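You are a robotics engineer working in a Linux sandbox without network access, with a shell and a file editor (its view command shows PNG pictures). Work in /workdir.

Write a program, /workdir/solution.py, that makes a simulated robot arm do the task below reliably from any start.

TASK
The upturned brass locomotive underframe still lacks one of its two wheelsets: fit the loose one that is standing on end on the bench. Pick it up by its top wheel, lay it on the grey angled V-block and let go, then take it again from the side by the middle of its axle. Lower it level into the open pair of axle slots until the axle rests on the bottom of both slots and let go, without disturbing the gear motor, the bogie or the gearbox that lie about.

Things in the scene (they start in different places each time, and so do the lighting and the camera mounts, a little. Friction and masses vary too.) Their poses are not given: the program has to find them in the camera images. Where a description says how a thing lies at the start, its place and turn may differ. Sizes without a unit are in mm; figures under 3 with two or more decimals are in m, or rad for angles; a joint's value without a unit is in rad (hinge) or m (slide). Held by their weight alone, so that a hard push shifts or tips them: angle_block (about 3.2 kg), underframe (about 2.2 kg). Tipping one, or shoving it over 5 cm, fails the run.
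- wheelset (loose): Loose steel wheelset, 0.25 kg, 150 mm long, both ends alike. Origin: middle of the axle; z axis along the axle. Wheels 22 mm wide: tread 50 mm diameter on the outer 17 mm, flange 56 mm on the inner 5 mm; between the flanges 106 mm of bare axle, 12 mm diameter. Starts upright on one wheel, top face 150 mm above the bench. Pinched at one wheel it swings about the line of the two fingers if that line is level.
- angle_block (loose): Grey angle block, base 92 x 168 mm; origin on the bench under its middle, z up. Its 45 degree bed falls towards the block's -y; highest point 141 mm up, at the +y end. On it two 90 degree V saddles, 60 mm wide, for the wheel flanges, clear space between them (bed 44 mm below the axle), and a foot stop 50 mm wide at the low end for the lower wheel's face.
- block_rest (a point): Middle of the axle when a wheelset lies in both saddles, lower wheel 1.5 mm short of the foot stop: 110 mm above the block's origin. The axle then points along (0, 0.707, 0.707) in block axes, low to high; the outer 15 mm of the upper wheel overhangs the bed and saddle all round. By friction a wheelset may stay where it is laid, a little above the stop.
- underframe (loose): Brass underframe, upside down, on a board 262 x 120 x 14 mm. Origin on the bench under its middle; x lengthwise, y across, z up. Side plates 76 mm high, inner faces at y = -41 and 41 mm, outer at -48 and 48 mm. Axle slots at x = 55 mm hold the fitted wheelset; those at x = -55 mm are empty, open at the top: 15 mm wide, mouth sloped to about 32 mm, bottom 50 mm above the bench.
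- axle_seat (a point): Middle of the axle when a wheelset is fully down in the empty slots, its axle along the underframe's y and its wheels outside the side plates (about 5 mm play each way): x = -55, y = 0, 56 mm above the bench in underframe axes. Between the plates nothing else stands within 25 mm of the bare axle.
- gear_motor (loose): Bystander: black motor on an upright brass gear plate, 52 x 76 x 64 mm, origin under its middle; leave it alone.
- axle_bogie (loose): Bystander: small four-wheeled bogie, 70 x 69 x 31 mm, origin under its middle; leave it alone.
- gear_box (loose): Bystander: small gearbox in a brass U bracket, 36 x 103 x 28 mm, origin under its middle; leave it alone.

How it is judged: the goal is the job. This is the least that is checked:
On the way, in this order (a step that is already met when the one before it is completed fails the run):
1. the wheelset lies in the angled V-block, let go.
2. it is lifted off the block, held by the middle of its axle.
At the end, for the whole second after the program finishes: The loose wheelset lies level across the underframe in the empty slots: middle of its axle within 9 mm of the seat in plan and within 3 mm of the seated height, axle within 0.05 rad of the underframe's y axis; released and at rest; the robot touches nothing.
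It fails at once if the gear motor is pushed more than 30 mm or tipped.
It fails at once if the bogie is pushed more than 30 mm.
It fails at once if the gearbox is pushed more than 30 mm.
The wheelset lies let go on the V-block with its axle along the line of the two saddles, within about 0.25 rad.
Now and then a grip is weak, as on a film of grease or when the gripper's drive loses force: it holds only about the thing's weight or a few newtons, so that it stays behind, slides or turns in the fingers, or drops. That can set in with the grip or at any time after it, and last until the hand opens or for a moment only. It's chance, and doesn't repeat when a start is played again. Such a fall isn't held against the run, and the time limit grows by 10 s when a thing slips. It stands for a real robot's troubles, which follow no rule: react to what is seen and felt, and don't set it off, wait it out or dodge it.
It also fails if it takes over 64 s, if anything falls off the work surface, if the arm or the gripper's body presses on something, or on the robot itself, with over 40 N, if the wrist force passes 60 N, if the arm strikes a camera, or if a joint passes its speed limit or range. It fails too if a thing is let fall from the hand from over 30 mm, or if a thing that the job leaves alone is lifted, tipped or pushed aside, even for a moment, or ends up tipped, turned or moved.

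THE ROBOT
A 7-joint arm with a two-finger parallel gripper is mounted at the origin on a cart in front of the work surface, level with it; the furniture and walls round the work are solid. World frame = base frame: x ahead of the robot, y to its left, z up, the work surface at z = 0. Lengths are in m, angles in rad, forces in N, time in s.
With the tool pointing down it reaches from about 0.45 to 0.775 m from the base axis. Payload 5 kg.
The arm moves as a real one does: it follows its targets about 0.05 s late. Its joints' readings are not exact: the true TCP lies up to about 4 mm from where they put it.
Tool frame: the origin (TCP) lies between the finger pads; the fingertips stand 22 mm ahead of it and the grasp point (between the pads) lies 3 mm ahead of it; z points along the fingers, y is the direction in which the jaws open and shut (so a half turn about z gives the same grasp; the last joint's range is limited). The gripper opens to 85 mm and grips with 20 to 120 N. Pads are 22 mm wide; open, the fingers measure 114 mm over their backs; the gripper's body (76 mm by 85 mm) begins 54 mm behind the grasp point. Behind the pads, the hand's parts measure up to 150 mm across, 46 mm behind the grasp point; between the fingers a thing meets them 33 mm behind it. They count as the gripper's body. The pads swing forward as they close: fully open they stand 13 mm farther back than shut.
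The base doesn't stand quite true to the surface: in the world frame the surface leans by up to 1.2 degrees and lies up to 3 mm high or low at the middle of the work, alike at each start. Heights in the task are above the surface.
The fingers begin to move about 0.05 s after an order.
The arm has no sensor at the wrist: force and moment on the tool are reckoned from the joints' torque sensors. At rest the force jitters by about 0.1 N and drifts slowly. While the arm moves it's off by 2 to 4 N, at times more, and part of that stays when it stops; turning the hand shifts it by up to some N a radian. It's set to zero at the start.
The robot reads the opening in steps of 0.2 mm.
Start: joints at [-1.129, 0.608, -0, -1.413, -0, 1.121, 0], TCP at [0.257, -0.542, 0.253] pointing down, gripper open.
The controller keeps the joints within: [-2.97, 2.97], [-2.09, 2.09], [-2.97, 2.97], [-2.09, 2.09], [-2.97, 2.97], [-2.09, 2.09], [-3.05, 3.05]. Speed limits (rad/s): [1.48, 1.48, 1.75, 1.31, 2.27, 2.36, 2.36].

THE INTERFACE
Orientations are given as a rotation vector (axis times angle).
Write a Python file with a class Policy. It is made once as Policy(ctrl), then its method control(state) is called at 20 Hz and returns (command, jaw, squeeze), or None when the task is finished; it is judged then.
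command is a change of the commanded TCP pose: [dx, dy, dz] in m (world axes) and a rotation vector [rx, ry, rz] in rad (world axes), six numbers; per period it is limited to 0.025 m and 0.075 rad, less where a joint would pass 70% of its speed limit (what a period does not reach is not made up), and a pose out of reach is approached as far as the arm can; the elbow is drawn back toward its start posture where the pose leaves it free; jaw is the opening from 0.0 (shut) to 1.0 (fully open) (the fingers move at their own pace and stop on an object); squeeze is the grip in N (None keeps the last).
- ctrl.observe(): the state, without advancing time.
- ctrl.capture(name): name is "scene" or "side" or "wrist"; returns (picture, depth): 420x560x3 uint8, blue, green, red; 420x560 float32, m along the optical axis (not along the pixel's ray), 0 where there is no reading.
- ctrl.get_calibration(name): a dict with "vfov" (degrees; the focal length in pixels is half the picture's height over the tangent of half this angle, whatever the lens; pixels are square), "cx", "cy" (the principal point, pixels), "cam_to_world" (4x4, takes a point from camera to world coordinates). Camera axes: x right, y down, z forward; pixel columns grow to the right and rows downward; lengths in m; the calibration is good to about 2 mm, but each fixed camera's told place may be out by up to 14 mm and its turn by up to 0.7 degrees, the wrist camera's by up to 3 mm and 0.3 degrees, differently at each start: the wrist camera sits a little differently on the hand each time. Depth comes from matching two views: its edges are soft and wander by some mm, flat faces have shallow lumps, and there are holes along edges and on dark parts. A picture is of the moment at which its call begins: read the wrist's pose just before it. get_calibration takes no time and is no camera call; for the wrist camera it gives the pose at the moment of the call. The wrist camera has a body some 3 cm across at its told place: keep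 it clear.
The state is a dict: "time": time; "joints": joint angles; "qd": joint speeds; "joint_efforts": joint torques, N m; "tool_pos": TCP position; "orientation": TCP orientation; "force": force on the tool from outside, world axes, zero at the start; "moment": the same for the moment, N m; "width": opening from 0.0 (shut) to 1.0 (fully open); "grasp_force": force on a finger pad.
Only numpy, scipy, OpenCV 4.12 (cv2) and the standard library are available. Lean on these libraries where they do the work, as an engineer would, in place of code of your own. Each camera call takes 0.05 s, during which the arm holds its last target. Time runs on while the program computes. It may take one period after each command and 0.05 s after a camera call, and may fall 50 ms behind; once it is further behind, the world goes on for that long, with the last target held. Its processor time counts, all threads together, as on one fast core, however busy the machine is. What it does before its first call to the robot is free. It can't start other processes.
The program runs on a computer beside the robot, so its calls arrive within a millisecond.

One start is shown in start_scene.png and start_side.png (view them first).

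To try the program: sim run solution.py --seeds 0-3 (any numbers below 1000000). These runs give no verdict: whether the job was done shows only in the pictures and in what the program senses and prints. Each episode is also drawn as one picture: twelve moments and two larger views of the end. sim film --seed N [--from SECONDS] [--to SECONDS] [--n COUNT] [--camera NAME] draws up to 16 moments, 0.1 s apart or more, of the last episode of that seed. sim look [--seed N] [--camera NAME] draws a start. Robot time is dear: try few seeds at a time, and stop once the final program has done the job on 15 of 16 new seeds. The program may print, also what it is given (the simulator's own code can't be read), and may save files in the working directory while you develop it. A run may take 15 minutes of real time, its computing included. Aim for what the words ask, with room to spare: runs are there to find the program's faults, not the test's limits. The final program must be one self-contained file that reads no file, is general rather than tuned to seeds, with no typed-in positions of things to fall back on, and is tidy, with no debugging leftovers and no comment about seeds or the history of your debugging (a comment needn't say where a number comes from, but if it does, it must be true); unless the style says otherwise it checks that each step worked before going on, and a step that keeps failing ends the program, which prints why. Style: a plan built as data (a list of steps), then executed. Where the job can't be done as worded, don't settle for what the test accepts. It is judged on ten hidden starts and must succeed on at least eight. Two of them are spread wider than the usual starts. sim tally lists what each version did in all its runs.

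View /workdir/start_scene.png

View /workdir/start_side.png

```bash
cd /workdir; ls -la; sim --help; sim run --help; sim look --help; sim film --help; nproc; python3 -V; python3 -c "import matplotlib"
```

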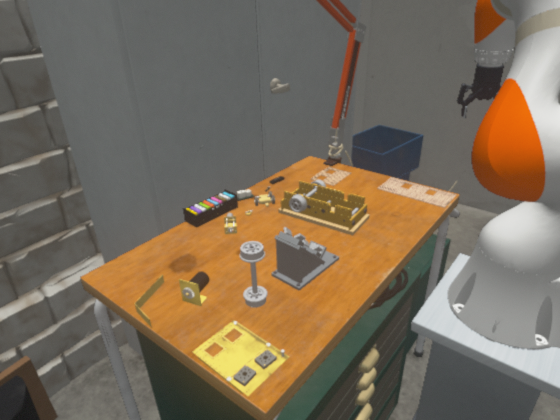

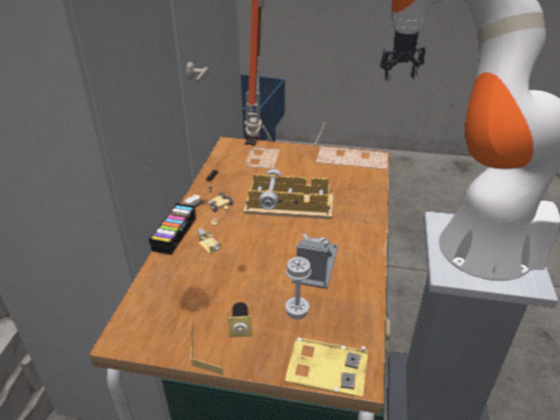

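```text
total 672
drwxr-xr-x  3 agent agent   4096 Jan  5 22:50 .
drwxr-xr-x 23 root  root    4096 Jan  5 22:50 ..
drwxr-xr-x  2 agent agent   4096 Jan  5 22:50 pics
-rw-r--r--  1 agent agent 310919 Jan  1  1970 start_scene.png
-rw-r--r--  1 agent agent 362564 Jan  1  1970 start_side.png
usage: sim [-h] {run,look,film,tally} ...

positional arguments:
  {run,look,film,tally}

options:
  -h, --help            show this help message and exit
usage: sim run [-h] [--seeds SEEDS] [--film] program

positional arguments:
  program

options:
  -h, --help     show this help message and exit
  --seeds SEEDS
  --film
usage: sim look [-h] [--seed SEED] [--camera CAMERA]

options:
  -h, --help       show this help message and exit
  --seed SEED
  --camera CAMERA
usage: sim film [-h] [--seed SEED] [--from START] [--to STOP] [--n N]
                [--camera CAMERA]

options:
  -h, --help       show this help message and exit
  --seed SEED
  --from START
  --to STOP
  --n N
  --camera CAMERA
4
Python 3.13.15
Traceback (most recent call last):
  File "<string>", line 1, in <module>
    import matplotlib
ModuleNotFoundError: No module named 'matplotlib'
```

```bash
cd /workdir; for s in 1 2 3; do sim look --seed $s; done; sim look --seed 1 --camera wrist; ls pics
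mkdir -p d; cat > probe.py <<'E'
import numpy as np, pickle, time,os
class Policy:
    def __init__(s,c): s.c=c
    def control(s,st):
        out={'st':st}
        for n in ('scene','side','wrist'):
            cal=s.c.get_calibration(n); out[n]=(cal,)+tuple(s.c.capture(n)); print(n,cal)
        print(st)
        k=len([f for f in os.listdir('d') if f.startswith('p')])
        pickle.dump(out,open('d/p%d_%d.pkl'%(k,os.getpid()),'wb'))
        return None
E
sim run probe.py --seeds 0-7; ls d
```

```text
picture: /workdir/pics/look_1.png
picture: /workdir/pics/look_2.png
picture: /workdir/pics/look_3.png
picture: /workdir/pics/look_4.png
look_1.png
look_2.png
look_3.png
look_4.png
seed 0: ran (1.45 s)
  peaks (forces smoothed over 0.04 s; joint_speed as a share of its limit): {'wrist_N': 0.04, 'joint_speed': 0.0}
  printed:
    scene {'vfov': 54.446709549801696, 'cx': 280.8086284675638, 'cy': 213.8370414723246, 'cam_to_world': array([[-0.80764414, -0.27763097,  0.52022302, -0.03963182],
           [-0.58952705,  0.39960396, -0.70197901,  0.84470374],
           [-0.01299207, -0.87363477, -0.48640877,  0.62458755],
           [ 0.        ,  0.        ,  0.        ,  1.        ]])}
    side {'vfov': 45.71666127280483, 'cx': 276.06888228183914, 'cy': 216.49493529877134, 'cam_to_world': array([[-0.9805111 , -0.11326431,  0.16052779,  0.34326102],
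           [-0.19645152,  0.55615649, -0.80752509,  1.14567215],
           [ 0.00218521, -0.82332324, -0.56756856,  0.83479653],
           [ 0.        ,  0.        ,  0.        ,  1.        ]])}
    wrist {'vfov': 50.63663432235157, 'cx': 275.40451210783993, 'cy': 209.0405306396678, 'cam_to_world': array([[-9.04323978e-01, -4.11360171e-01, -1.13933986e-01,
             2.74867964e-01],
           [-4.26846607e-01,  8.71728383e-01,  2.40606734e-01,
            -6.08017041e-01],
           [ 3.43462354e-04,  2.66218774e-01, -9.63912572e-01,
             3.73741779e-01],
           [ 0.00000000e+00,  0.00000000e+00,  0.00000000e+00,
             1.00000000e+00]])}
    {'time': 0.0, 'joints': array([-1.12900112e+00,  6.07799460e-01,  2.43481074e-06, -1.41319919e+00,
           -7.17323483e-08,  1.12059557e+00,  2.48958926e-06]), 'qd': array([-0.00225458, -0.00082218, -0.0014336 , -0.00029284,  0.00086818,
            0.00268332,  0.00051008]), 'joint_efforts': array([ 5.54541520e-01, -5.84336939e+01, -2.65137459e-01,  2.38769116e+01,
           -6.24772891e-01,  3.46448644e-03,  1.78538981e-02]), 'tool_pos': array([ 0.25653447, -0.54238119,  0.25332171]), 'orientation': array([-2.65419106e+00,  1.68073256e+00,  9.53510827e-07]), 'force': array([0., 0., 0.]), 'moment': array([-0.00323543, -0.00209279, -0.0048666 ]), 'grasp_force': 0.0, 'width': 1.0004918032786885}
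seed 1: ran (1.45 s)
  peaks (forces smoothed over 0.04 s; joint_speed as a share of its limit): {'wrist_N': 0.04, 'joint_speed': 0.0}
  printed:
    scene {'vfov': 54.446709549801696, 'cx': 280.8086284675638, 'cy': 213.8370414723246, 'cam_to_world': array([[-0.77996392, -0.30586555,  0.54598768, -0.02003764],
           [-0.62581891,  0.37751398, -0.68252025,  0.86538733],
           [ 0.00264145, -0.87403058, -0.48586373,  0.61929749],
           [ 0.        ,  0.        ,  0.        ,  1.        ]])}
    side {'vfov': 45.71666127280483, 'cx': 276.06888228183914, 'cy': 216.49493529877134, 'cam_to_world': array([[-0.98430388, -0.10595005,  0.14113987,  0.36124381],
           [-0.17640552,  0.56713316, -0.80451294,  1.15001027],
           [ 0.00519308, -0.81678306, -0.57692154,  0.85879733],
           [ 0.        ,  0.        ,  0.        ,  1.        ]])}
    wrist {'vfov': 50.63663432235157, 'cx': 275.40451210783993, 'cy': 209.0405306396678, 'cam_to_world': array([[-9.04323978e-01, -4.11360171e-01, -1.13933986e-01,
             2.74868496e-01],
           [-4.26846607e-01,  8.71728383e-01,  2.40606734e-01,
            -6.08016883e-01],
           [ 3.43462354e-04,  2.66218774e-01, -9.63912572e-01,
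             3.73743231e-01],
           [ 0.00000000e+00,  0.00000000e+00,  0.00000000e+00,
             1.00000000e+00]])}
    {'time': 0.0, 'joints': array([-1.12899953e+00,  6.07800910e-01,  2.27035756e-07, -1.41320076e+00,
            3.75474224e-07,  1.12059975e+00, -6.39525441e-07]), 'qd': array([-1.96071397e-03, -7.58731310e-05,  2.40042577e-03,  1.44564515e-03,
            1.12043762e-03,  1.15793709e-03,  1.08581140e-03]), 'joint_efforts': array([ 5.57132791e-01, -5.84144124e+01, -2.55868131e-01,  2.38998641e+01,
           -6.07597159e-01,  1.08699401e-02,  1.75520013e-02]), 'tool_pos': array([ 0.25653346, -0.54237943,  0.25332027]), 'orientation': array([-2.65419069e+00,  1.68072729e+00,  1.12483509e-05]), 'force': array([0., 0., 0.]), 'moment': array([ 0.00480241, -0.01098768,  0.00325082]), 'grasp_force': 0.0, 'width': 1.0004918032786885}
seed 2: ran (1.45 s)
  peaks (forces smoothed over 0.04 s; joint_speed as a share of its limit): {'wrist_N': 0.04, 'joint_speed': 0.0}
  printed:
    scene {'vfov': 54.446709549801696, 'cx': 280.8086284675638, 'cy': 213.8370414723246, 'cam_to_world': array([[-0.78721386, -0.30911353,  0.53361331, -0.04685546],
           [-0.61662303,  0.38278651, -0.68793207,  0.85085452],
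           [ 0.00838913, -0.87058791, -0.49194137,  0.6252557 ],
           [ 0.        ,  0.        ,  0.        ,  1.        ]])}
    side {'vfov': 45.71666127280483, 'cx': 276.06888228183914, 'cy': 216.49493529877134, 'cam_to_world': array([[-0.98044615, -0.09985863,  0.16956885,  0.36851014],
           [-0.19600892,  0.57213016, -0.79639663,  1.14985994],
           [-0.01748838, -0.81406102, -0.58051599,  0.85524677],
           [ 0.        ,  0.        ,  0.        ,  1.        ]])}
    wrist {'vfov': 50.63663432235157, 'cx': 275.40451210783993, 'cy': 209.0405306396678, 'cam_to_world': array([[-9.04323978e-01, -4.11360171e-01, -1.13933986e-01,
             2.74867511e-01],
           [-4.26846607e-01,  8.71728383e-01,  2.40606734e-01,
            -6.08015072e-01],
           [ 3.43462354e-04,  2.66218774e-01, -9.63912572e-01,
             3.73745296e-01],
           [ 0.00000000e+00,  0.00000000e+00,  0.00000000e+00,
             1.00000000e+00]])}
    {'time': 0.0, 'joints': array([-1.12899740e+00,  6.07800965e-01,  1.24522225e-06, -1.41319933e+00,
           -1.34690166e-06,  1.12060102e+00,  4.15516626e-07]), 'qd': array([ 0.00100771,  0.00072592,  0.001435  , -0.00175789,  0.00087236,
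            0.00013256,  0.00046462]), 'joint_efforts': array([ 5.54193674e-01, -5.84321106e+01, -2.84685884e-01,  2.38767013e+01,
           -6.19490513e-01,  4.77309561e-03, -3.00211193e-03]), 'tool_pos': array([ 0.25653486, -0.54237908,  0.25332076]), 'orientation': array([-2.65419366e+00,  1.68072422e+00,  1.19250313e-05]), 'force': array([0., 0., 0.]), 'moment': array([ 0.00120947,  0.00630988, -0.0034366 ]), 'grasp_force': 0.0, 'width': 1.0004918032786885}
seed 3: ran (1.45 s)
  peaks (forces smoothed over 0.04 s; joint_speed as a share of its limit): {'wrist_N': 0.04, 'joint_speed': 0.0}
  printed:
    scene {'vfov': 54.446709549801696, 'cx': 280.8086284675638, 'cy': 213.8370414723246, 'cam_to_world': array([[-0.77591432, -0.32361688,  0.54150631, -0.03466445],
           [-0.63007912,  0.35546093, -0.69039686,  0.86437251],
           [ 0.03093975, -0.87688063, -0.47971147,  0.62990936],
           [ 0.        ,  0.        ,  0.        ,  1.        ]])}
    side {'vfov': 45.71666127280483, 'cx': 276.06888228183914, 'cy': 216.49493529877134, 'cam_to_world': array([[-0.9722078 , -0.15857258,  0.17224034,  0.34283437],
           [-0.23205765,  0.55526449, -0.79864297,  1.15096195],
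           [ 0.03100393, -0.81641661, -0.57663045,  0.8535212 ],
           [ 0.        ,  0.        ,  0.        ,  1.        ]])}
    wrist {'vfov': 50.63663432235157, 'cx': 275.40451210783993, 'cy': 209.0405306396678, 'cam_to_world': array([[-9.04323978e-01, -4.11360171e-01, -1.13933986e-01,
             2.74867795e-01],
           [-4.26846607e-01,  8.71728383e-01,  2.40606734e-01,
            -6.08016504e-01],
           [ 3.43462354e-04,  2.66218774e-01, -9.63912572e-01,
             3.73742635e-01],
           [ 0.00000000e+00,  0.00000000e+00,  0.00000000e+00,
             1.00000000e+00]])}
    {'time': 0.0, 'joints': array([-1.12899894e+00,  6.07800680e-01, -3.35969581e-07, -1.41319951e+00,
            2.50616018e-06,  1.12059892e+00,  9.14713407e-07]), 'qd': array([-4.12581352e-05,  1.12253831e-03, -1.65879881e-04, -1.28999200e-03,
           -1.01239130e-04, -1.59018199e-03,  2.02554700e-04]), 'joint_efforts': array([ 5.73769441e-01, -5.84238768e+01, -2.74619216e-01,  2.38590924e+01,
           -6.19991797e-01,  1.59645724e-02,  2.15761366e-02]), 'tool_pos': array([ 0.25653433, -0.54237992,  0.25332086]), 'orientation': array([-2.65418862e+00,  1.68073034e+00,  6.83672099e-06]), 'force': array([0., 0., 0.]), 'moment': array([-0.00319621, -0.00444331, -0.00679459]), 'grasp_force': 0.0, 'width': 1.0004918032786885}
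seed 4: ran (1.45 s)
  peaks (forces smoothed over 0.04 s; joint_speed as a share of its limit): {'wrist_N': 0.04, 'joint_speed': 0.0}
  printed:
    scene {'vfov': 54.446709549801696, 'cx': 280.8086284675638, 'cy': 213.8370414723246, 'cam_to_world': array([[-0.78811927, -0.31922137,  0.52627535, -0.02942289],
           [-0.61514807,  0.3786641 , -0.69152465,  0.8735432 ],
           [ 0.02146787, -0.86874117, -0.49480088,  0.64786825],
           [ 0.        ,  0.        ,  0.        ,  1.        ]])}
    side {'vfov': 45.71666127280483, 'cx': 276.06888228183914, 'cy': 216.49493529877134, 'cam_to_world': array([[-0.9726285 , -0.15858517,  0.16983679,  0.35084968],
           [-0.22975573,  0.54710568, -0.8049147 ,  1.14854751],
           [ 0.03472887, -0.82190396, -0.56856643,  0.86022965],
           [ 0.        ,  0.        ,  0.        ,  1.        ]])}
    wrist {'vfov': 50.63663432235157, 'cx': 275.40451210783993, 'cy': 209.0405306396678, 'cam_to_world': array([[-9.04323978e-01, -4.11360171e-01, -1.13933986e-01,
             2.74869066e-01],
           [-4.26846607e-01,  8.71728383e-01,  2.40606734e-01,
            -6.08017396e-01],
           [ 3.43462354e-04,  2.66218774e-01, -9.63912572e-01,
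             3.73743260e-01],
           [ 0.00000000e+00,  0.00000000e+00,  0.00000000e+00,
             1.00000000e+00]])}
    {'time': 0.0, 'joints': array([-1.12899916e+00,  6.07800977e-01,  7.98181538e-07, -1.41319824e+00,
            7.05708391e-07,  1.12059881e+00, -2.52070525e-06]), 'qd': array([-0.00082602, -0.00088231, -0.00069188,  0.00018111,  0.0006695 ,
           -0.00077   ,  0.00019734]), 'joint_efforts': array([ 5.61113182e-01, -5.84477153e+01, -2.81665308e-01,  2.38802373e+01,
           -6.28763199e-01,  3.01568214e-02, -7.67305718e-03]), 'tool_pos': array([ 0.25653462, -0.54238042,  0.25332114]), 'orientation': array([-2.65419395e+00,  1.68072455e+00,  6.22145587e-06]), 'force': array([0., 0., 0.]), 'moment': array([ 0.01262039, -0.00906449,  0.01355286]), 'grasp_force': 0.0, 'width': 1.0004918032786885}
seed 5: ran (1.45 s)
  peaks (forces smoothed over 0.04 s; joint_speed as a share of its limit): {'wrist_N': 0.04, 'joint_speed': 0.0}
  printed:
    scene {'vfov': 54.446709549801696, 'cx': 280.8086284675638, 'cy': 213.8370414723246, 'cam_to_world': array([[-0.77911993, -0.28899367,  0.55628662, -0.03081065],
           [-0.62685949,  0.35294943, -0.69460339,  0.87778541],
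           [ 0.00439494, -0.88989289, -0.45614836,  0.62343627],
           [ 0.        ,  0.        ,  0.        ,  1.        ]])}
    side {'vfov': 45.71666127280483, 'cx': 276.06888228183914, 'cy': 216.49493529877134, 'cam_to_world': array([[-0.98447614, -0.09424988,  0.14806653,  0.36872466],
           [-0.17517974,  0.58000921, -0.79555099,  1.13978069],
           [-0.01089937, -0.80913922, -0.58751589,  0.8481316 ],
           [ 0.        ,  0.        ,  0.        ,  1.        ]])}
    wrist {'vfov': 50.63663432235157, 'cx': 275.40451210783993, 'cy': 209.0405306396678, 'cam_to_world': array([[-9.04323978e-01, -4.11360171e-01, -1.13933986e-01,
             2.74867119e-01],
           [-4.26846607e-01,  8.71728383e-01,  2.40606734e-01,
            -6.08015137e-01],
           [ 3.43462354e-04,  2.66218774e-01, -9.63912572e-01,
             3.73744328e-01],
           [ 0.00000000e+00,  0.00000000e+00,  0.00000000e+00,
             1.00000000e+00]])}
    {'time': 0.0, 'joints': array([-1.12899882e+00,  6.07799298e-01,  3.86541080e-07, -1.41320193e+00,
            1.00644362e-06,  1.12059682e+00, -3.00019123e-06]), 'qd': array([-0.00123067, -0.00177126,  0.00084179, -0.00032417,  0.00078456,
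           -0.00290199, -0.00096778]), 'joint_efforts': array([ 5.69155455e-01, -5.84523984e+01, -2.63993491e-01,  2.38502172e+01,
           -6.32242595e-01, -1.54380574e-05,  2.57223939e-02]), 'tool_pos': array([ 0.25653427, -0.54237955,  0.25332082]), 'orientation': array([-2.65419421e+00,  1.68072407e+00,  6.21238499e-06]), 'force': array([0., 0., 0.]), 'moment': array([-0.00106657,  0.00285487,  0.00457638]), 'grasp_force': 0.0, 'width': 1.0004918032786885}
seed 6: ran (1.45 s)
  peaks (forces smoothed over 0.04 s; joint_speed as a share of its limit): {'wrist_N': 0.04, 'joint_speed': 0.0}
  printed:
    scene {'vfov': 54.446709549801696, 'cx': 280.8086284675638, 'cy': 213.8370414723246, 'cam_to_world': array([[-0.79374647, -0.28164107,  0.53911488, -0.01997463],
           [-0.60807176,  0.38880688, -0.69215456,  0.88014444],
           [-0.01467243, -0.87721577, -0.47987207,  0.64908994],
           [ 0.        ,  0.        ,  0.        ,  1.        ]])}
    side {'vfov': 45.71666127280483, 'cx': 276.06888228183914, 'cy': 216.49493529877134, 'cam_to_world': array([[-0.97835222, -0.12383097,  0.16580962,  0.34284631],
           [-0.20693506,  0.57688353, -0.79017927,  1.14758614],
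           [ 0.00219583, -0.80738546, -0.59002024,  0.86648581],
           [ 0.        ,  0.        ,  0.        ,  1.        ]])}
    wrist {'vfov': 50.63663432235157, 'cx': 275.40451210783993, 'cy': 209.0405306396678, 'cam_to_world': array([[-9.04323978e-01, -4.11360171e-01, -1.13933986e-01,
             2.74868369e-01],
           [-4.26846607e-01,  8.71728383e-01,  2.40606734e-01,
            -6.08016896e-01],
           [ 3.43462354e-04,  2.66218774e-01, -9.63912572e-01,
             3.73742939e-01],
           [ 0.00000000e+00,  0.00000000e+00,  0.00000000e+00,
             1.00000000e+00]])}
    {'time': 0.0, 'joints': array([-1.12900126e+00,  6.07799038e-01,  3.29360400e-07, -1.41320019e+00,
           -1.87301495e-06,  1.12060075e+00, -2.61099696e-07]), 'qd': array([-0.00011252, -0.00103963, -0.00041058,  0.00032975,  0.00030778,
           -0.00089277,  0.00038765]), 'joint_efforts': array([ 5.77464845e-01, -5.84154115e+01, -2.64314589e-01,  2.38803705e+01,
           -6.40762606e-01,  1.46565447e-02,  4.09002160e-03]), 'tool_pos': array([ 0.25653215, -0.54238025,  0.2533216 ]), 'orientation': array([-2.65419187e+00,  1.68072997e+00,  1.09838298e-05]), 'force': array([0., 0., 0.]), 'moment': array([0.00555226, 0.00202053, 0.00257518]), 'grasp_force': 0.0, 'width': 1.0004918032786885}
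seed 7: ran (1.45 s)
  peaks (forces smoothed over 0.04 s; joint_speed as a share of its limit): {'wrist_N': 0.04, 'joint_speed': 0.0}
  printed:
    scene {'vfov': 54.446709549801696, 'cx': 280.8086284675638, 'cy': 213.8370414723246, 'cam_to_world': array([[-7.85694516e-01, -2.82840993e-01,  5.50168247e-01,
            -5.50186873e-02],
           [-6.18614636e-01,  3.58882396e-01, -6.98941599e-01,
             8.57875461e-01],
           [ 2.43637044e-04, -8.89496711e-01, -4.56941508e-01,
             6.17871226e-01],
           [ 0.00000000e+00,  0.00000000e+00,  0.00000000e+00,
             1.00000000e+00]])}
    side {'vfov': 45.71666127280483, 'cx': 276.06888228183914, 'cy': 216.49493529877134, 'cam_to_world': array([[-0.97355814, -0.15072498,  0.17165815,  0.34267826],
           [-0.22683758,  0.54902198, -0.80443743,  1.13083236],
           [ 0.02700472, -0.82210513, -0.56869491,  0.83334253],
           [ 0.        ,  0.        ,  0.        ,  1.        ]])}
    wrist {'vfov': 50.63663432235157, 'cx': 275.40451210783993, 'cy': 209.0405306396678, 'cam_to_world': array([[-9.04323978e-01, -4.11360171e-01, -1.13933986e-01,
             2.74869613e-01],
           [-4.26846607e-01,  8.71728383e-01,  2.40606734e-01,
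            -6.08017591e-01],
           [ 3.43462354e-04,  2.66218774e-01, -9.63912572e-01,
             3.73743960e-01],
           [ 0.00000000e+00,  0.00000000e+00,  0.00000000e+00,
             1.00000000e+00]])}
    {'time': 0.0, 'joints': array([-1.12900068e+00,  6.07801031e-01, -7.95042586e-09, -1.41320254e+00,
            7.18470294e-07,  1.12059733e+00, -3.44313617e-07]), 'qd': array([-0.00015403,  0.00018648,  0.00187983, -0.00144454,  0.00063929,
            0.00041874, -0.0005552 ]), 'joint_efforts': array([ 5.94105282e-01, -5.84454806e+01, -2.96382728e-01,  2.38982135e+01,
           -6.30180885e-01, -1.72651103e-02,  1.92710488e-02]), 'tool_pos': array([ 0.25653274, -0.54237961,  0.25331956]), 'orientation': array([-2.65418930e+00,  1.68072973e+00,  1.04061057e-05]), 'force': array([0., 0., 0.]), 'moment': array([-0.0067775 ,  0.00453879,  0.01229587]), 'grasp_force': 0.0, 'width': 1.0004918032786885}
8 run
p0_913.pkl
p1_914.pkl
p2_916.pkl
p3_912.pkl
p4_944.pkl
p5_947.pkl
p6_950.pkl
p7_953.pkl
```

```bash
cd /workdir; cat > v.py <<'E'
import numpy as np, cv2, pickle, glob
def cloud(cal,dep):
    f=210/np.tan(np.radians(cal['vfov'])/2); v,u=np.mgrid[:420,:560]
    P=np.stack([(u-cal['cx'])/f*dep,(v-cal['cy'])/f*dep,dep],-1)
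    T=cal['cam_to_world']; return P@T[:3,:3].T+T[:3,3]
def top(P,C,res=.002,x=(.25,1.0),y=(-.6,.6),zm=.16):
    H=int((x[1]-x[0])/res);W=int((y[1]-y[0])/res)
    r=((x[1]-P[:,0])/res).astype(int);c=((y[1]-P[:,1])/res).astype(int)
    ok=(r>=0)&(r<H)&(c>=0)&(c<W)&(P[:,2]>-.05)&(P[:,2]<.6)
    o=np.argsort(P[ok,2]);r=r[ok][o];c=c[ok][o]
    a=np.zeros((H,W,3),np.uint8);b=a.copy();a[r,c]=C[ok][o]
    b[r,c]=cv2.applyColorMap(np.clip((P[ok,2][o]+.01)/(zm+.01)*255,0,255).astype(np.uint8)[:,None],cv2.COLORMAP_TURBO)[:,0]
    return a,b
if __name__=='__main__':
    ims=[];tops=[]
    for f in sorted(glob.glob('d/p*')):
        d=pickle.load(open(f,'rb')); ims.append(cv2.resize(d['side'][1][110:410,70:420],None,fx=1.4,fy=1.4))
        P=np.vstack([cloud(d[n][0],d[n][2])[d[n][2]>0] for n in('scene','side')]);C=np.vstack([d[n][1][d[n][2]>0] for n in('scene','side')])
        tops.append(top(P,C,.0025)[1])
    g=lambda L:np.vstack([np.hstack(L[:4]),np.hstack(L[4:8])])
    cv2.imwrite('a.png',g(ims));cv2.imwrite('b.png',g(tops))
    from scipy.spatial.transform import Rotation as R
    T=np.eye(4);T[:3,:3]=R.from_rotvec(d['st']['orientation']).as_matrix();T[:3,3]=d['st']['tool_pos'];print(T,'\n',np.linalg.inv(T)@d['wrist'][0]['cam_to_world'])
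E
python3 v.py
```

View /workdir/a.png

View /workdir/b.png

View /workdir/pics/look_4.png

View /workdir/pics/look_1.png

```text
[[ 4.27563415e-01 -9.03985357e-01 -2.94588492e-06  2.56532738e-01]
 [-9.03985357e-01 -4.27563415e-01  7.73073438e-06 -5.42379612e-01]
 [-8.24802330e-06 -6.42342357e-07 -1.00000000e+00  2.53319563e-01]
 [ 0.00000000e+00  0.00000000e+00  0.00000000e+00  1.00000000e+00]] 
 [[-7.92768483e-04 -9.63914449e-01 -2.66211018e-01  6.71749561e-02]
 [ 9.99999627e-01 -8.55763969e-04  1.20637636e-04  1.14880543e-02]
 [-3.44098158e-04 -2.66210823e-01  9.63914768e-01 -1.20424959e-01]
 [ 0.00000000e+00  0.00000000e+00  0.00000000e+00  1.00000000e+00]]
```

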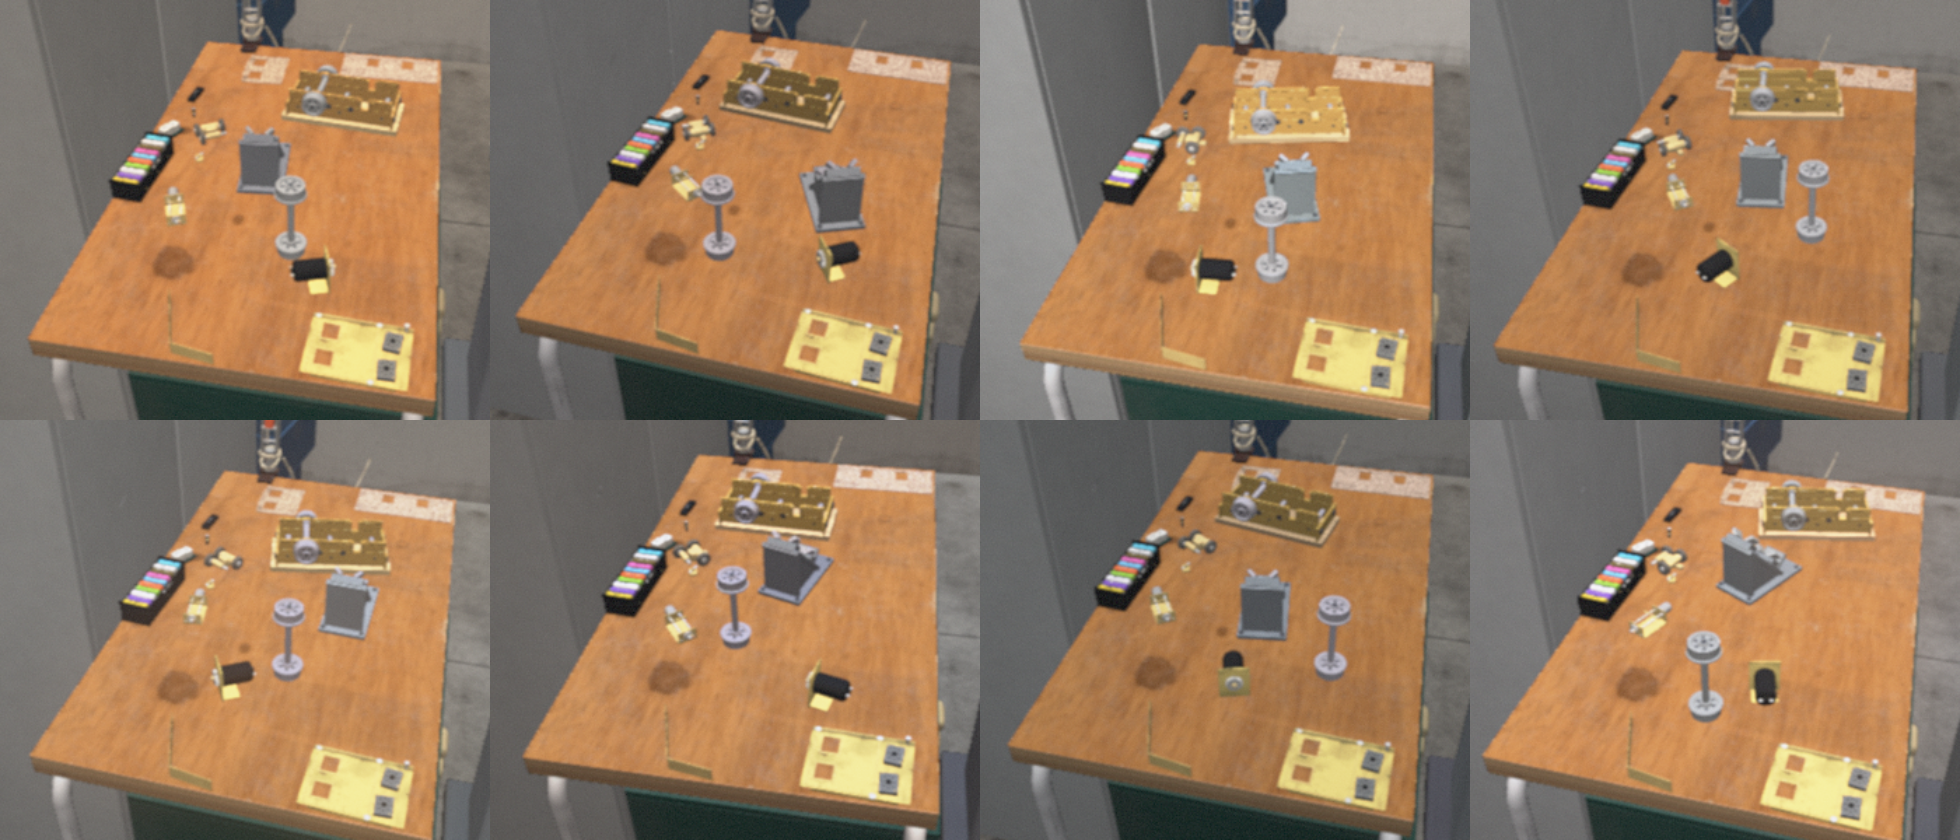

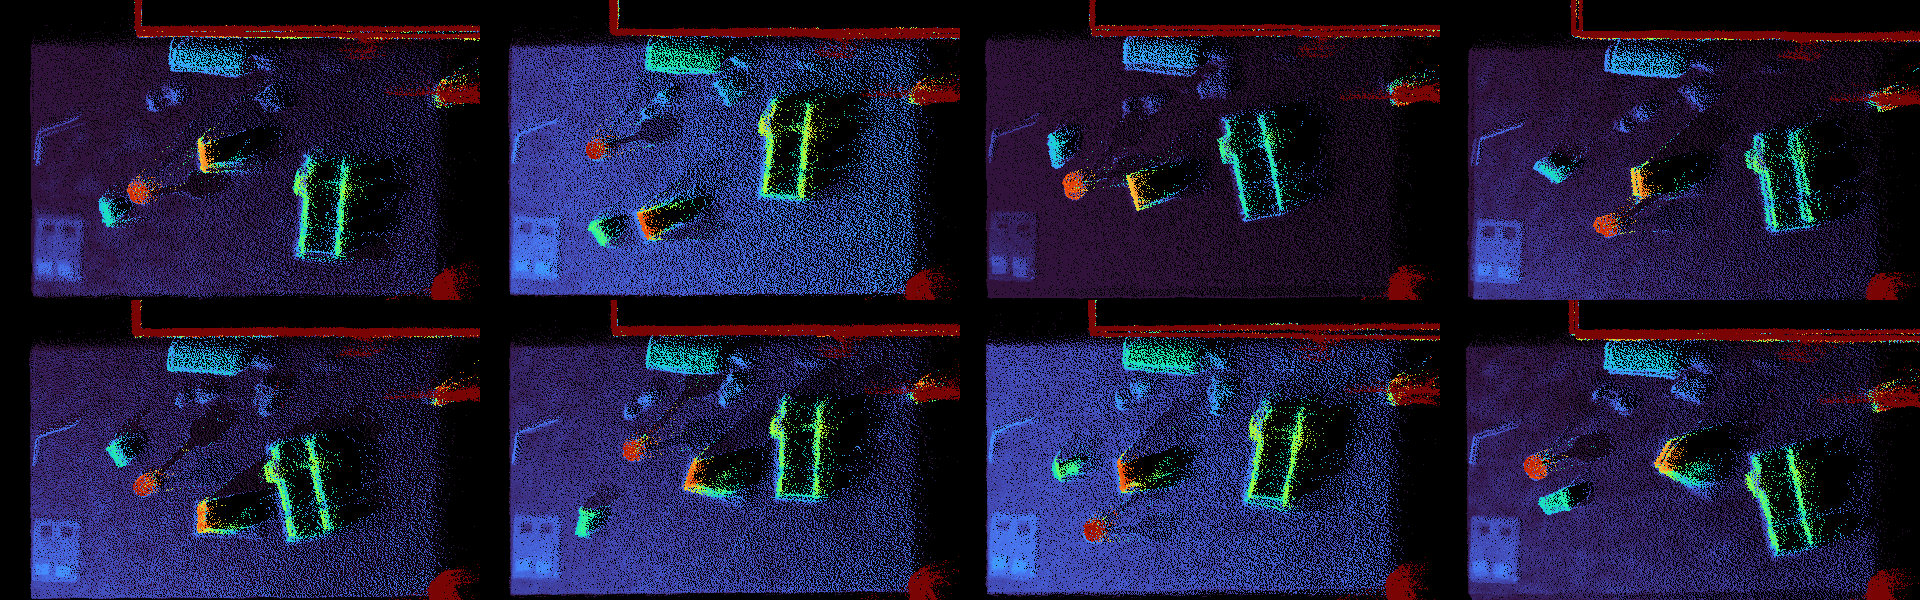

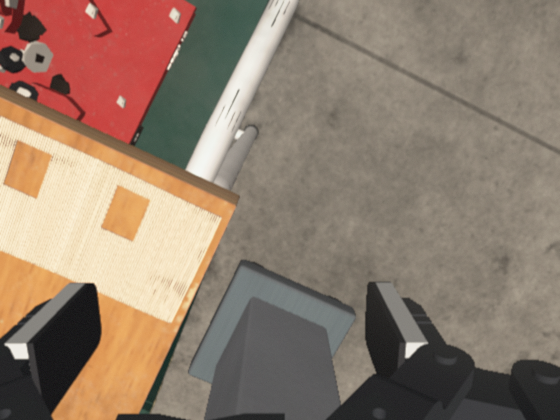

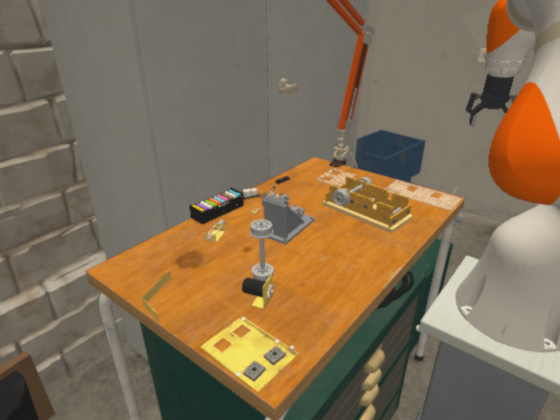

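```bash
cd /workdir; cat > probe2.py <<'E'
import numpy as np, pickle
from scipy.spatial.transform import Rotation as R
def down(yaw): return R.from_euler('z',yaw)*R.from_euler('x',np.pi)
class Policy:
    def __init__(s,c): s.c=c; s.g=s.run(); s.out=[]; s.log=[]; s.jaw=1
    def control(s,st):
        s.st=st
        try: c=next(s.g)
        except StopIteration:
            pickle.dump((s.out,s.log),open('d/w.pkl','wb')); return None
        s.log.append((st,c))
        return c,s.jaw,60
    def move(s,p,r,T):
        p0=s.st['tool_pos'];d=np.r_[np.array(p)-p0,(r*R.from_rotvec(s.st['orientation']).inv()).as_rotvec()]
        n=int(T*20);t=np.linspace(0,1,n+1);u=t*t*(3-2*t)
        for k in np.diff(u): yield d*k
        for k in range(8): yield np.zeros(6)
        print(s.st['time'],s.st['tool_pos']-p,s.st['joints'].round(2),s.st['force'].round(1))
    def snap(s):
        st=s.c.observe();cal=s.c.get_calibration('wrist');s.out.append((st,cal)+tuple(s.c.capture('wrist')))
    def run(s):
        s.snap()
        for p,r,T in [((.49,-.2,.25),down(0),2),((.44,-.2,.16),down(-1.57),1.8),((.60,.02,.22),down(0),1.8),((.525,.255,.21),down(0),1.5),
                    ((.63,-.06,.2),R.from_euler('z',.15)*R.from_euler('x',.785)*down(-1.57),3)]:
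            yield from s.move(p,r,T); s.snap()
        s.jaw=50/85
        for k in range(12): yield np.zeros(6)
        s.snap(); s.jaw=0
        for k in range(14): yield np.zeros(6)
        s.snap()
E
sim run probe2.py --seeds 1
cat > v2.py <<'E'
from v import *
out,log=pickle.load(open('d/w.pkl','rb'))
A=[]
for st,cal,im,dep in out[:6]:
    P=cloud(cal,dep);h=cv2.applyColorMap(np.clip((P[...,2]+.01)/.17*255,0,255).astype(np.uint8),cv2.COLORMAP_TURBO);h[dep==0]=0
    print(dep[dep>0].min());A.append(np.vstack([im,h]))
cv2.imwrite('a.png',np.hstack(A[:3]));cv2.imwrite('b.png',np.hstack(A[3:]))
np.set_printoptions(precision=4,suppress=True,linewidth=150)
c=log[0][0]['tool_pos'].copy()
for st,cm in log[:50]:
    print(round(st['time'],2),(c-st['tool_pos'])*1e3,cm[:3]*1e3,st['force'].round(1));c+=cm[:3]
print([round(st['width']*85,1) for st,_ in log[-28:]])
E
python3 v2.py
```

View /workdir/a.png

View /workdir/b.png

```text
seed 1: ran (15.1 s)
  peaks (forces smoothed over 0.04 s; joint_speed as a share of its limit): {'wrist_N': 1.3, 'joint_speed': 0.48}
  printed:
    2.45 [-6.07705642e-07 -6.04315675e-07  5.37739444e-07] [-0.56  0.47  0.22 -1.66 -0.12  1.03 -0.29] [ 1.6  4.4 -0. ]
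    4.7 [ 8.23159437e-07 -9.80421638e-07  7.49640682e-07] [-0.32  0.52 -0.14 -1.86  0.1   0.77  1.06] [-2.   0.9 -0.5]
    6.95 [-1.18382467e-06  1.99237940e-06 -1.74287604e-06] [-0.09  0.65  0.19 -1.44 -0.14  1.06  0.13] [ 3.3  5.1 -0.6]
    8.9 [-2.61381269e-07  5.00687970e-07  2.37936614e-07] [ 0.37  0.63  0.12 -1.51 -0.08  1.01  0.51] [1.3 4.4 0.6]
    12.35 [-5.06727992e-07 -3.46728587e-06  3.45883842e-07] [-0.45  1.01  0.16 -1.06  0.54  1.5   0.93] [-0.3 -1.5 -4.3]
seed 1 drawn, picture: /workdir/pics/film_9_1.png
1 run
0.06996431
0.06981606
0.06963693
0.07008761
0.07006694
0.06963535
0.0 [0. 0. 0.] [ 0.4305  0.6313 -0.0061] [0. 0. 0.]
0.1 [ 0.275   0.4685 -0.002 ] [ 1.2622  1.851  -0.018 ] [-0.1 -0.5  0.1]
0.15 [ 1.0793  1.5455 -0.0025] [ 2.0501  3.0065 -0.0292] [-1.2 -1.  -0. ]
0.2 [1.8836 2.6    0.0384] [ 2.7943  4.0979 -0.0397] [-0.7 -1.3 -0.8]
0.25 [2.5532 3.6263 0.0069] [ 3.4947  5.125  -0.0497] [-1.9 -1.  -0.7]
0.3 [ 3.1698  4.5537 -0.0057] [ 4.1513  6.0879 -0.059 ] [-0.6  0.9 -0.1]
0.35 [ 3.7449  5.414  -0.0168] [ 4.7642  6.9867 -0.0678] [ 0.8  0.8 -0.1]
0.4 [ 4.2794  6.2164 -0.0296] [ 5.3333  7.8212 -0.0758] [-0.1  0.3 -0.1]
0.45 [ 4.7744  6.9614 -0.0429] [ 5.8586  8.5916 -0.0833] [-0.3  1.1  0.8]
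0.5 [ 5.2289  7.6472 -0.054 ] [ 6.3401  9.2977 -0.0902] [-0.2  0.2  0.4]
0.55 [ 5.6422  8.2772 -0.0673] [ 6.7778  9.9397 -0.0964] [-0.2 -1.2 -0.2]
0.6 [ 6.0231  8.8507 -0.0758] [ 7.1718 10.5175 -0.102 ] [ 1.  -0.6 -1.3]
0.65 [ 6.3598  9.3646 -0.0858] [ 7.522 11.031 -0.107] [1.2 1.3 0.1]
0.7 [ 6.6627  9.8233 -0.0956] [ 7.8284 11.4804 -0.1113] [-0.3 -0.7 -1.7]
0.75 [ 6.9272 10.2252 -0.1024] [ 8.0911 11.8656 -0.1151] [-1.   1.2 -1.6]
0.8 [ 7.15   10.5688 -0.1108] [ 8.3099 12.1866 -0.1182] [-0.1  0.8 -0.7]
0.85 [ 7.3371 10.8552 -0.117 ] [ 8.485  12.4434 -0.1207] [1.1 0.4 1.1]
0.9 [ 7.4867 11.084  -0.1221] [ 8.6164 12.6359 -0.1225] [1.  2.4 0.8]
0.95 [ 7.5996 11.2562 -0.1258] [ 8.7039 12.7643 -0.1238] [-0.2  3.5  0.1]
1.0 [ 7.6707 11.3711 -0.1302] [ 8.7477 12.8285 -0.1244] [0.4 1.5 1.2]
1.05 [ 7.7077 11.4272 -0.1307] [ 8.7477 12.8285 -0.1244] [1.5 0.1 0.3]
1.1 [ 7.7066 11.4292 -0.1311] [ 8.7039 12.7643 -0.1238] [ 2.1  1.  -0.7]
1.15 [ 7.6685 11.3709 -0.1314] [ 8.6164 12.6359 -0.1225] [ 1.9  2.6 -1. ]
1.2 [ 7.5917 11.2569 -0.1307] [ 8.485  12.4434 -0.1207] [1.5 2.9 1.1]
1.25 [ 7.4764 11.0838 -0.1298] [ 8.3099 12.1866 -0.1182] [1.9 2.7 0.5]
1.3 [ 7.3156 10.8594 -0.1335] [ 8.0911 11.8656 -0.1151] [1.3 3.3 1.9]
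1.35 [ 7.1082 10.5854 -0.1453] [ 7.8284 11.4804 -0.1113] [1.4 1.9 0.4]
1.4 [ 6.896  10.2236 -0.1245] [ 7.522 11.031 -0.107] [2.  1.8 1. ]
1.45 [ 6.6569  9.8067 -0.118 ] [ 7.1718 10.5175 -0.102 ] [ 1.8  3.3 -0.5]
1.5 [ 6.3307  9.3574 -0.1103] [ 6.7778  9.9397 -0.0964] [1.9 3.1 0.5]
1.55 [ 5.9798  8.8406 -0.1061] [ 6.3401  9.2977 -0.0902] [3.1 4.7 0.1]
1.6 [ 5.5974  8.2646 -0.0983] [ 5.8586  8.5916 -0.0833] [ 2.9  3.9 -0.7]
1.65 [ 5.1731  7.6302 -0.0902] [ 5.3333  7.8212 -0.0758] [1.9 4.1 0.3]
1.7 [ 4.7128  6.9402 -0.0806] [ 4.7642  6.9867 -0.0678] [ 2.3  3.8 -0.2]
1.75 [ 4.2121  6.191  -0.0714] [ 4.1513  6.0879 -0.059 ] [ 1.4  3.8 -0.2]
1.8 [ 3.6728  5.3845 -0.0592] [ 3.4947  5.125  -0.0497] [ 0.7  4.9 -0.9]
1.85 [ 3.0946  4.525  -0.0489] [ 2.7943  4.0979 -0.0397] [ 0.6  4.7 -0.7]
1.9 [ 2.4761  3.605  -0.0375] [ 2.0501  3.0065 -0.0292] [ 2.3  3.8 -0. ]
1.95 [ 1.8441  2.6873 -0.0205] [ 1.2622  1.851  -0.018 ] [2.4 4.7 0.8]
2.0 [ 1.1224  1.5974 -0.012 ] [ 0.4305  0.6313 -0.0061] [2.5 5.3 1.8]
2.05 [0.3855 0.5102 0.0002] [0. 0. 0.] [2.6 5.7 0.9]
2.1 [-0.0466 -0.1051  0.0085] [0. 0. 0.] [2.1 4.9 0.3]
2.15 [-0.0729 -0.1137  0.0087] [0. 0. 0.] [1.6 4.3 0.1]
2.2 [-0.0258 -0.0504  0.0062] [0. 0. 0.] [ 1.6  4.1 -0.1]
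2.25 [-0.0074 -0.0164  0.003 ] [0. 0. 0.] [ 1.7  4.2 -0.1]
2.3 [-0.0025 -0.0069  0.002 ] [0. 0. 0.] [ 1.8  4.4 -0.1]
2.35 [-0.0008 -0.003   0.0013] [0. 0. 0.] [ 1.7  4.3 -0.1]
2.4 [ 0.0002 -0.0026  0.0005] [0. 0. 0.] [1.5 4.3 0. ]
2.45 [ 0.0006  0.0006 -0.0005] [-0.1136  0.     -0.2045] [ 1.6  4.4 -0. ]
2.55 [-0.0978 -0.0074 -0.1619] [-0.3322  0.     -0.598 ] [1.7 4.4 0.1]
[85.0, 85.0, 85.0, 85.0, 79.4, 73.0, 65.9, 58.7, 51.4, 50.0, 50.0, 50.0, 50.0, 50.0, 50.0, 50.0, 44.1, 36.7, 29.4, 21.8, 14.5, 6.9, 0.7, 0.0, 0.0, 0.0, 0.0, 0.0]
```

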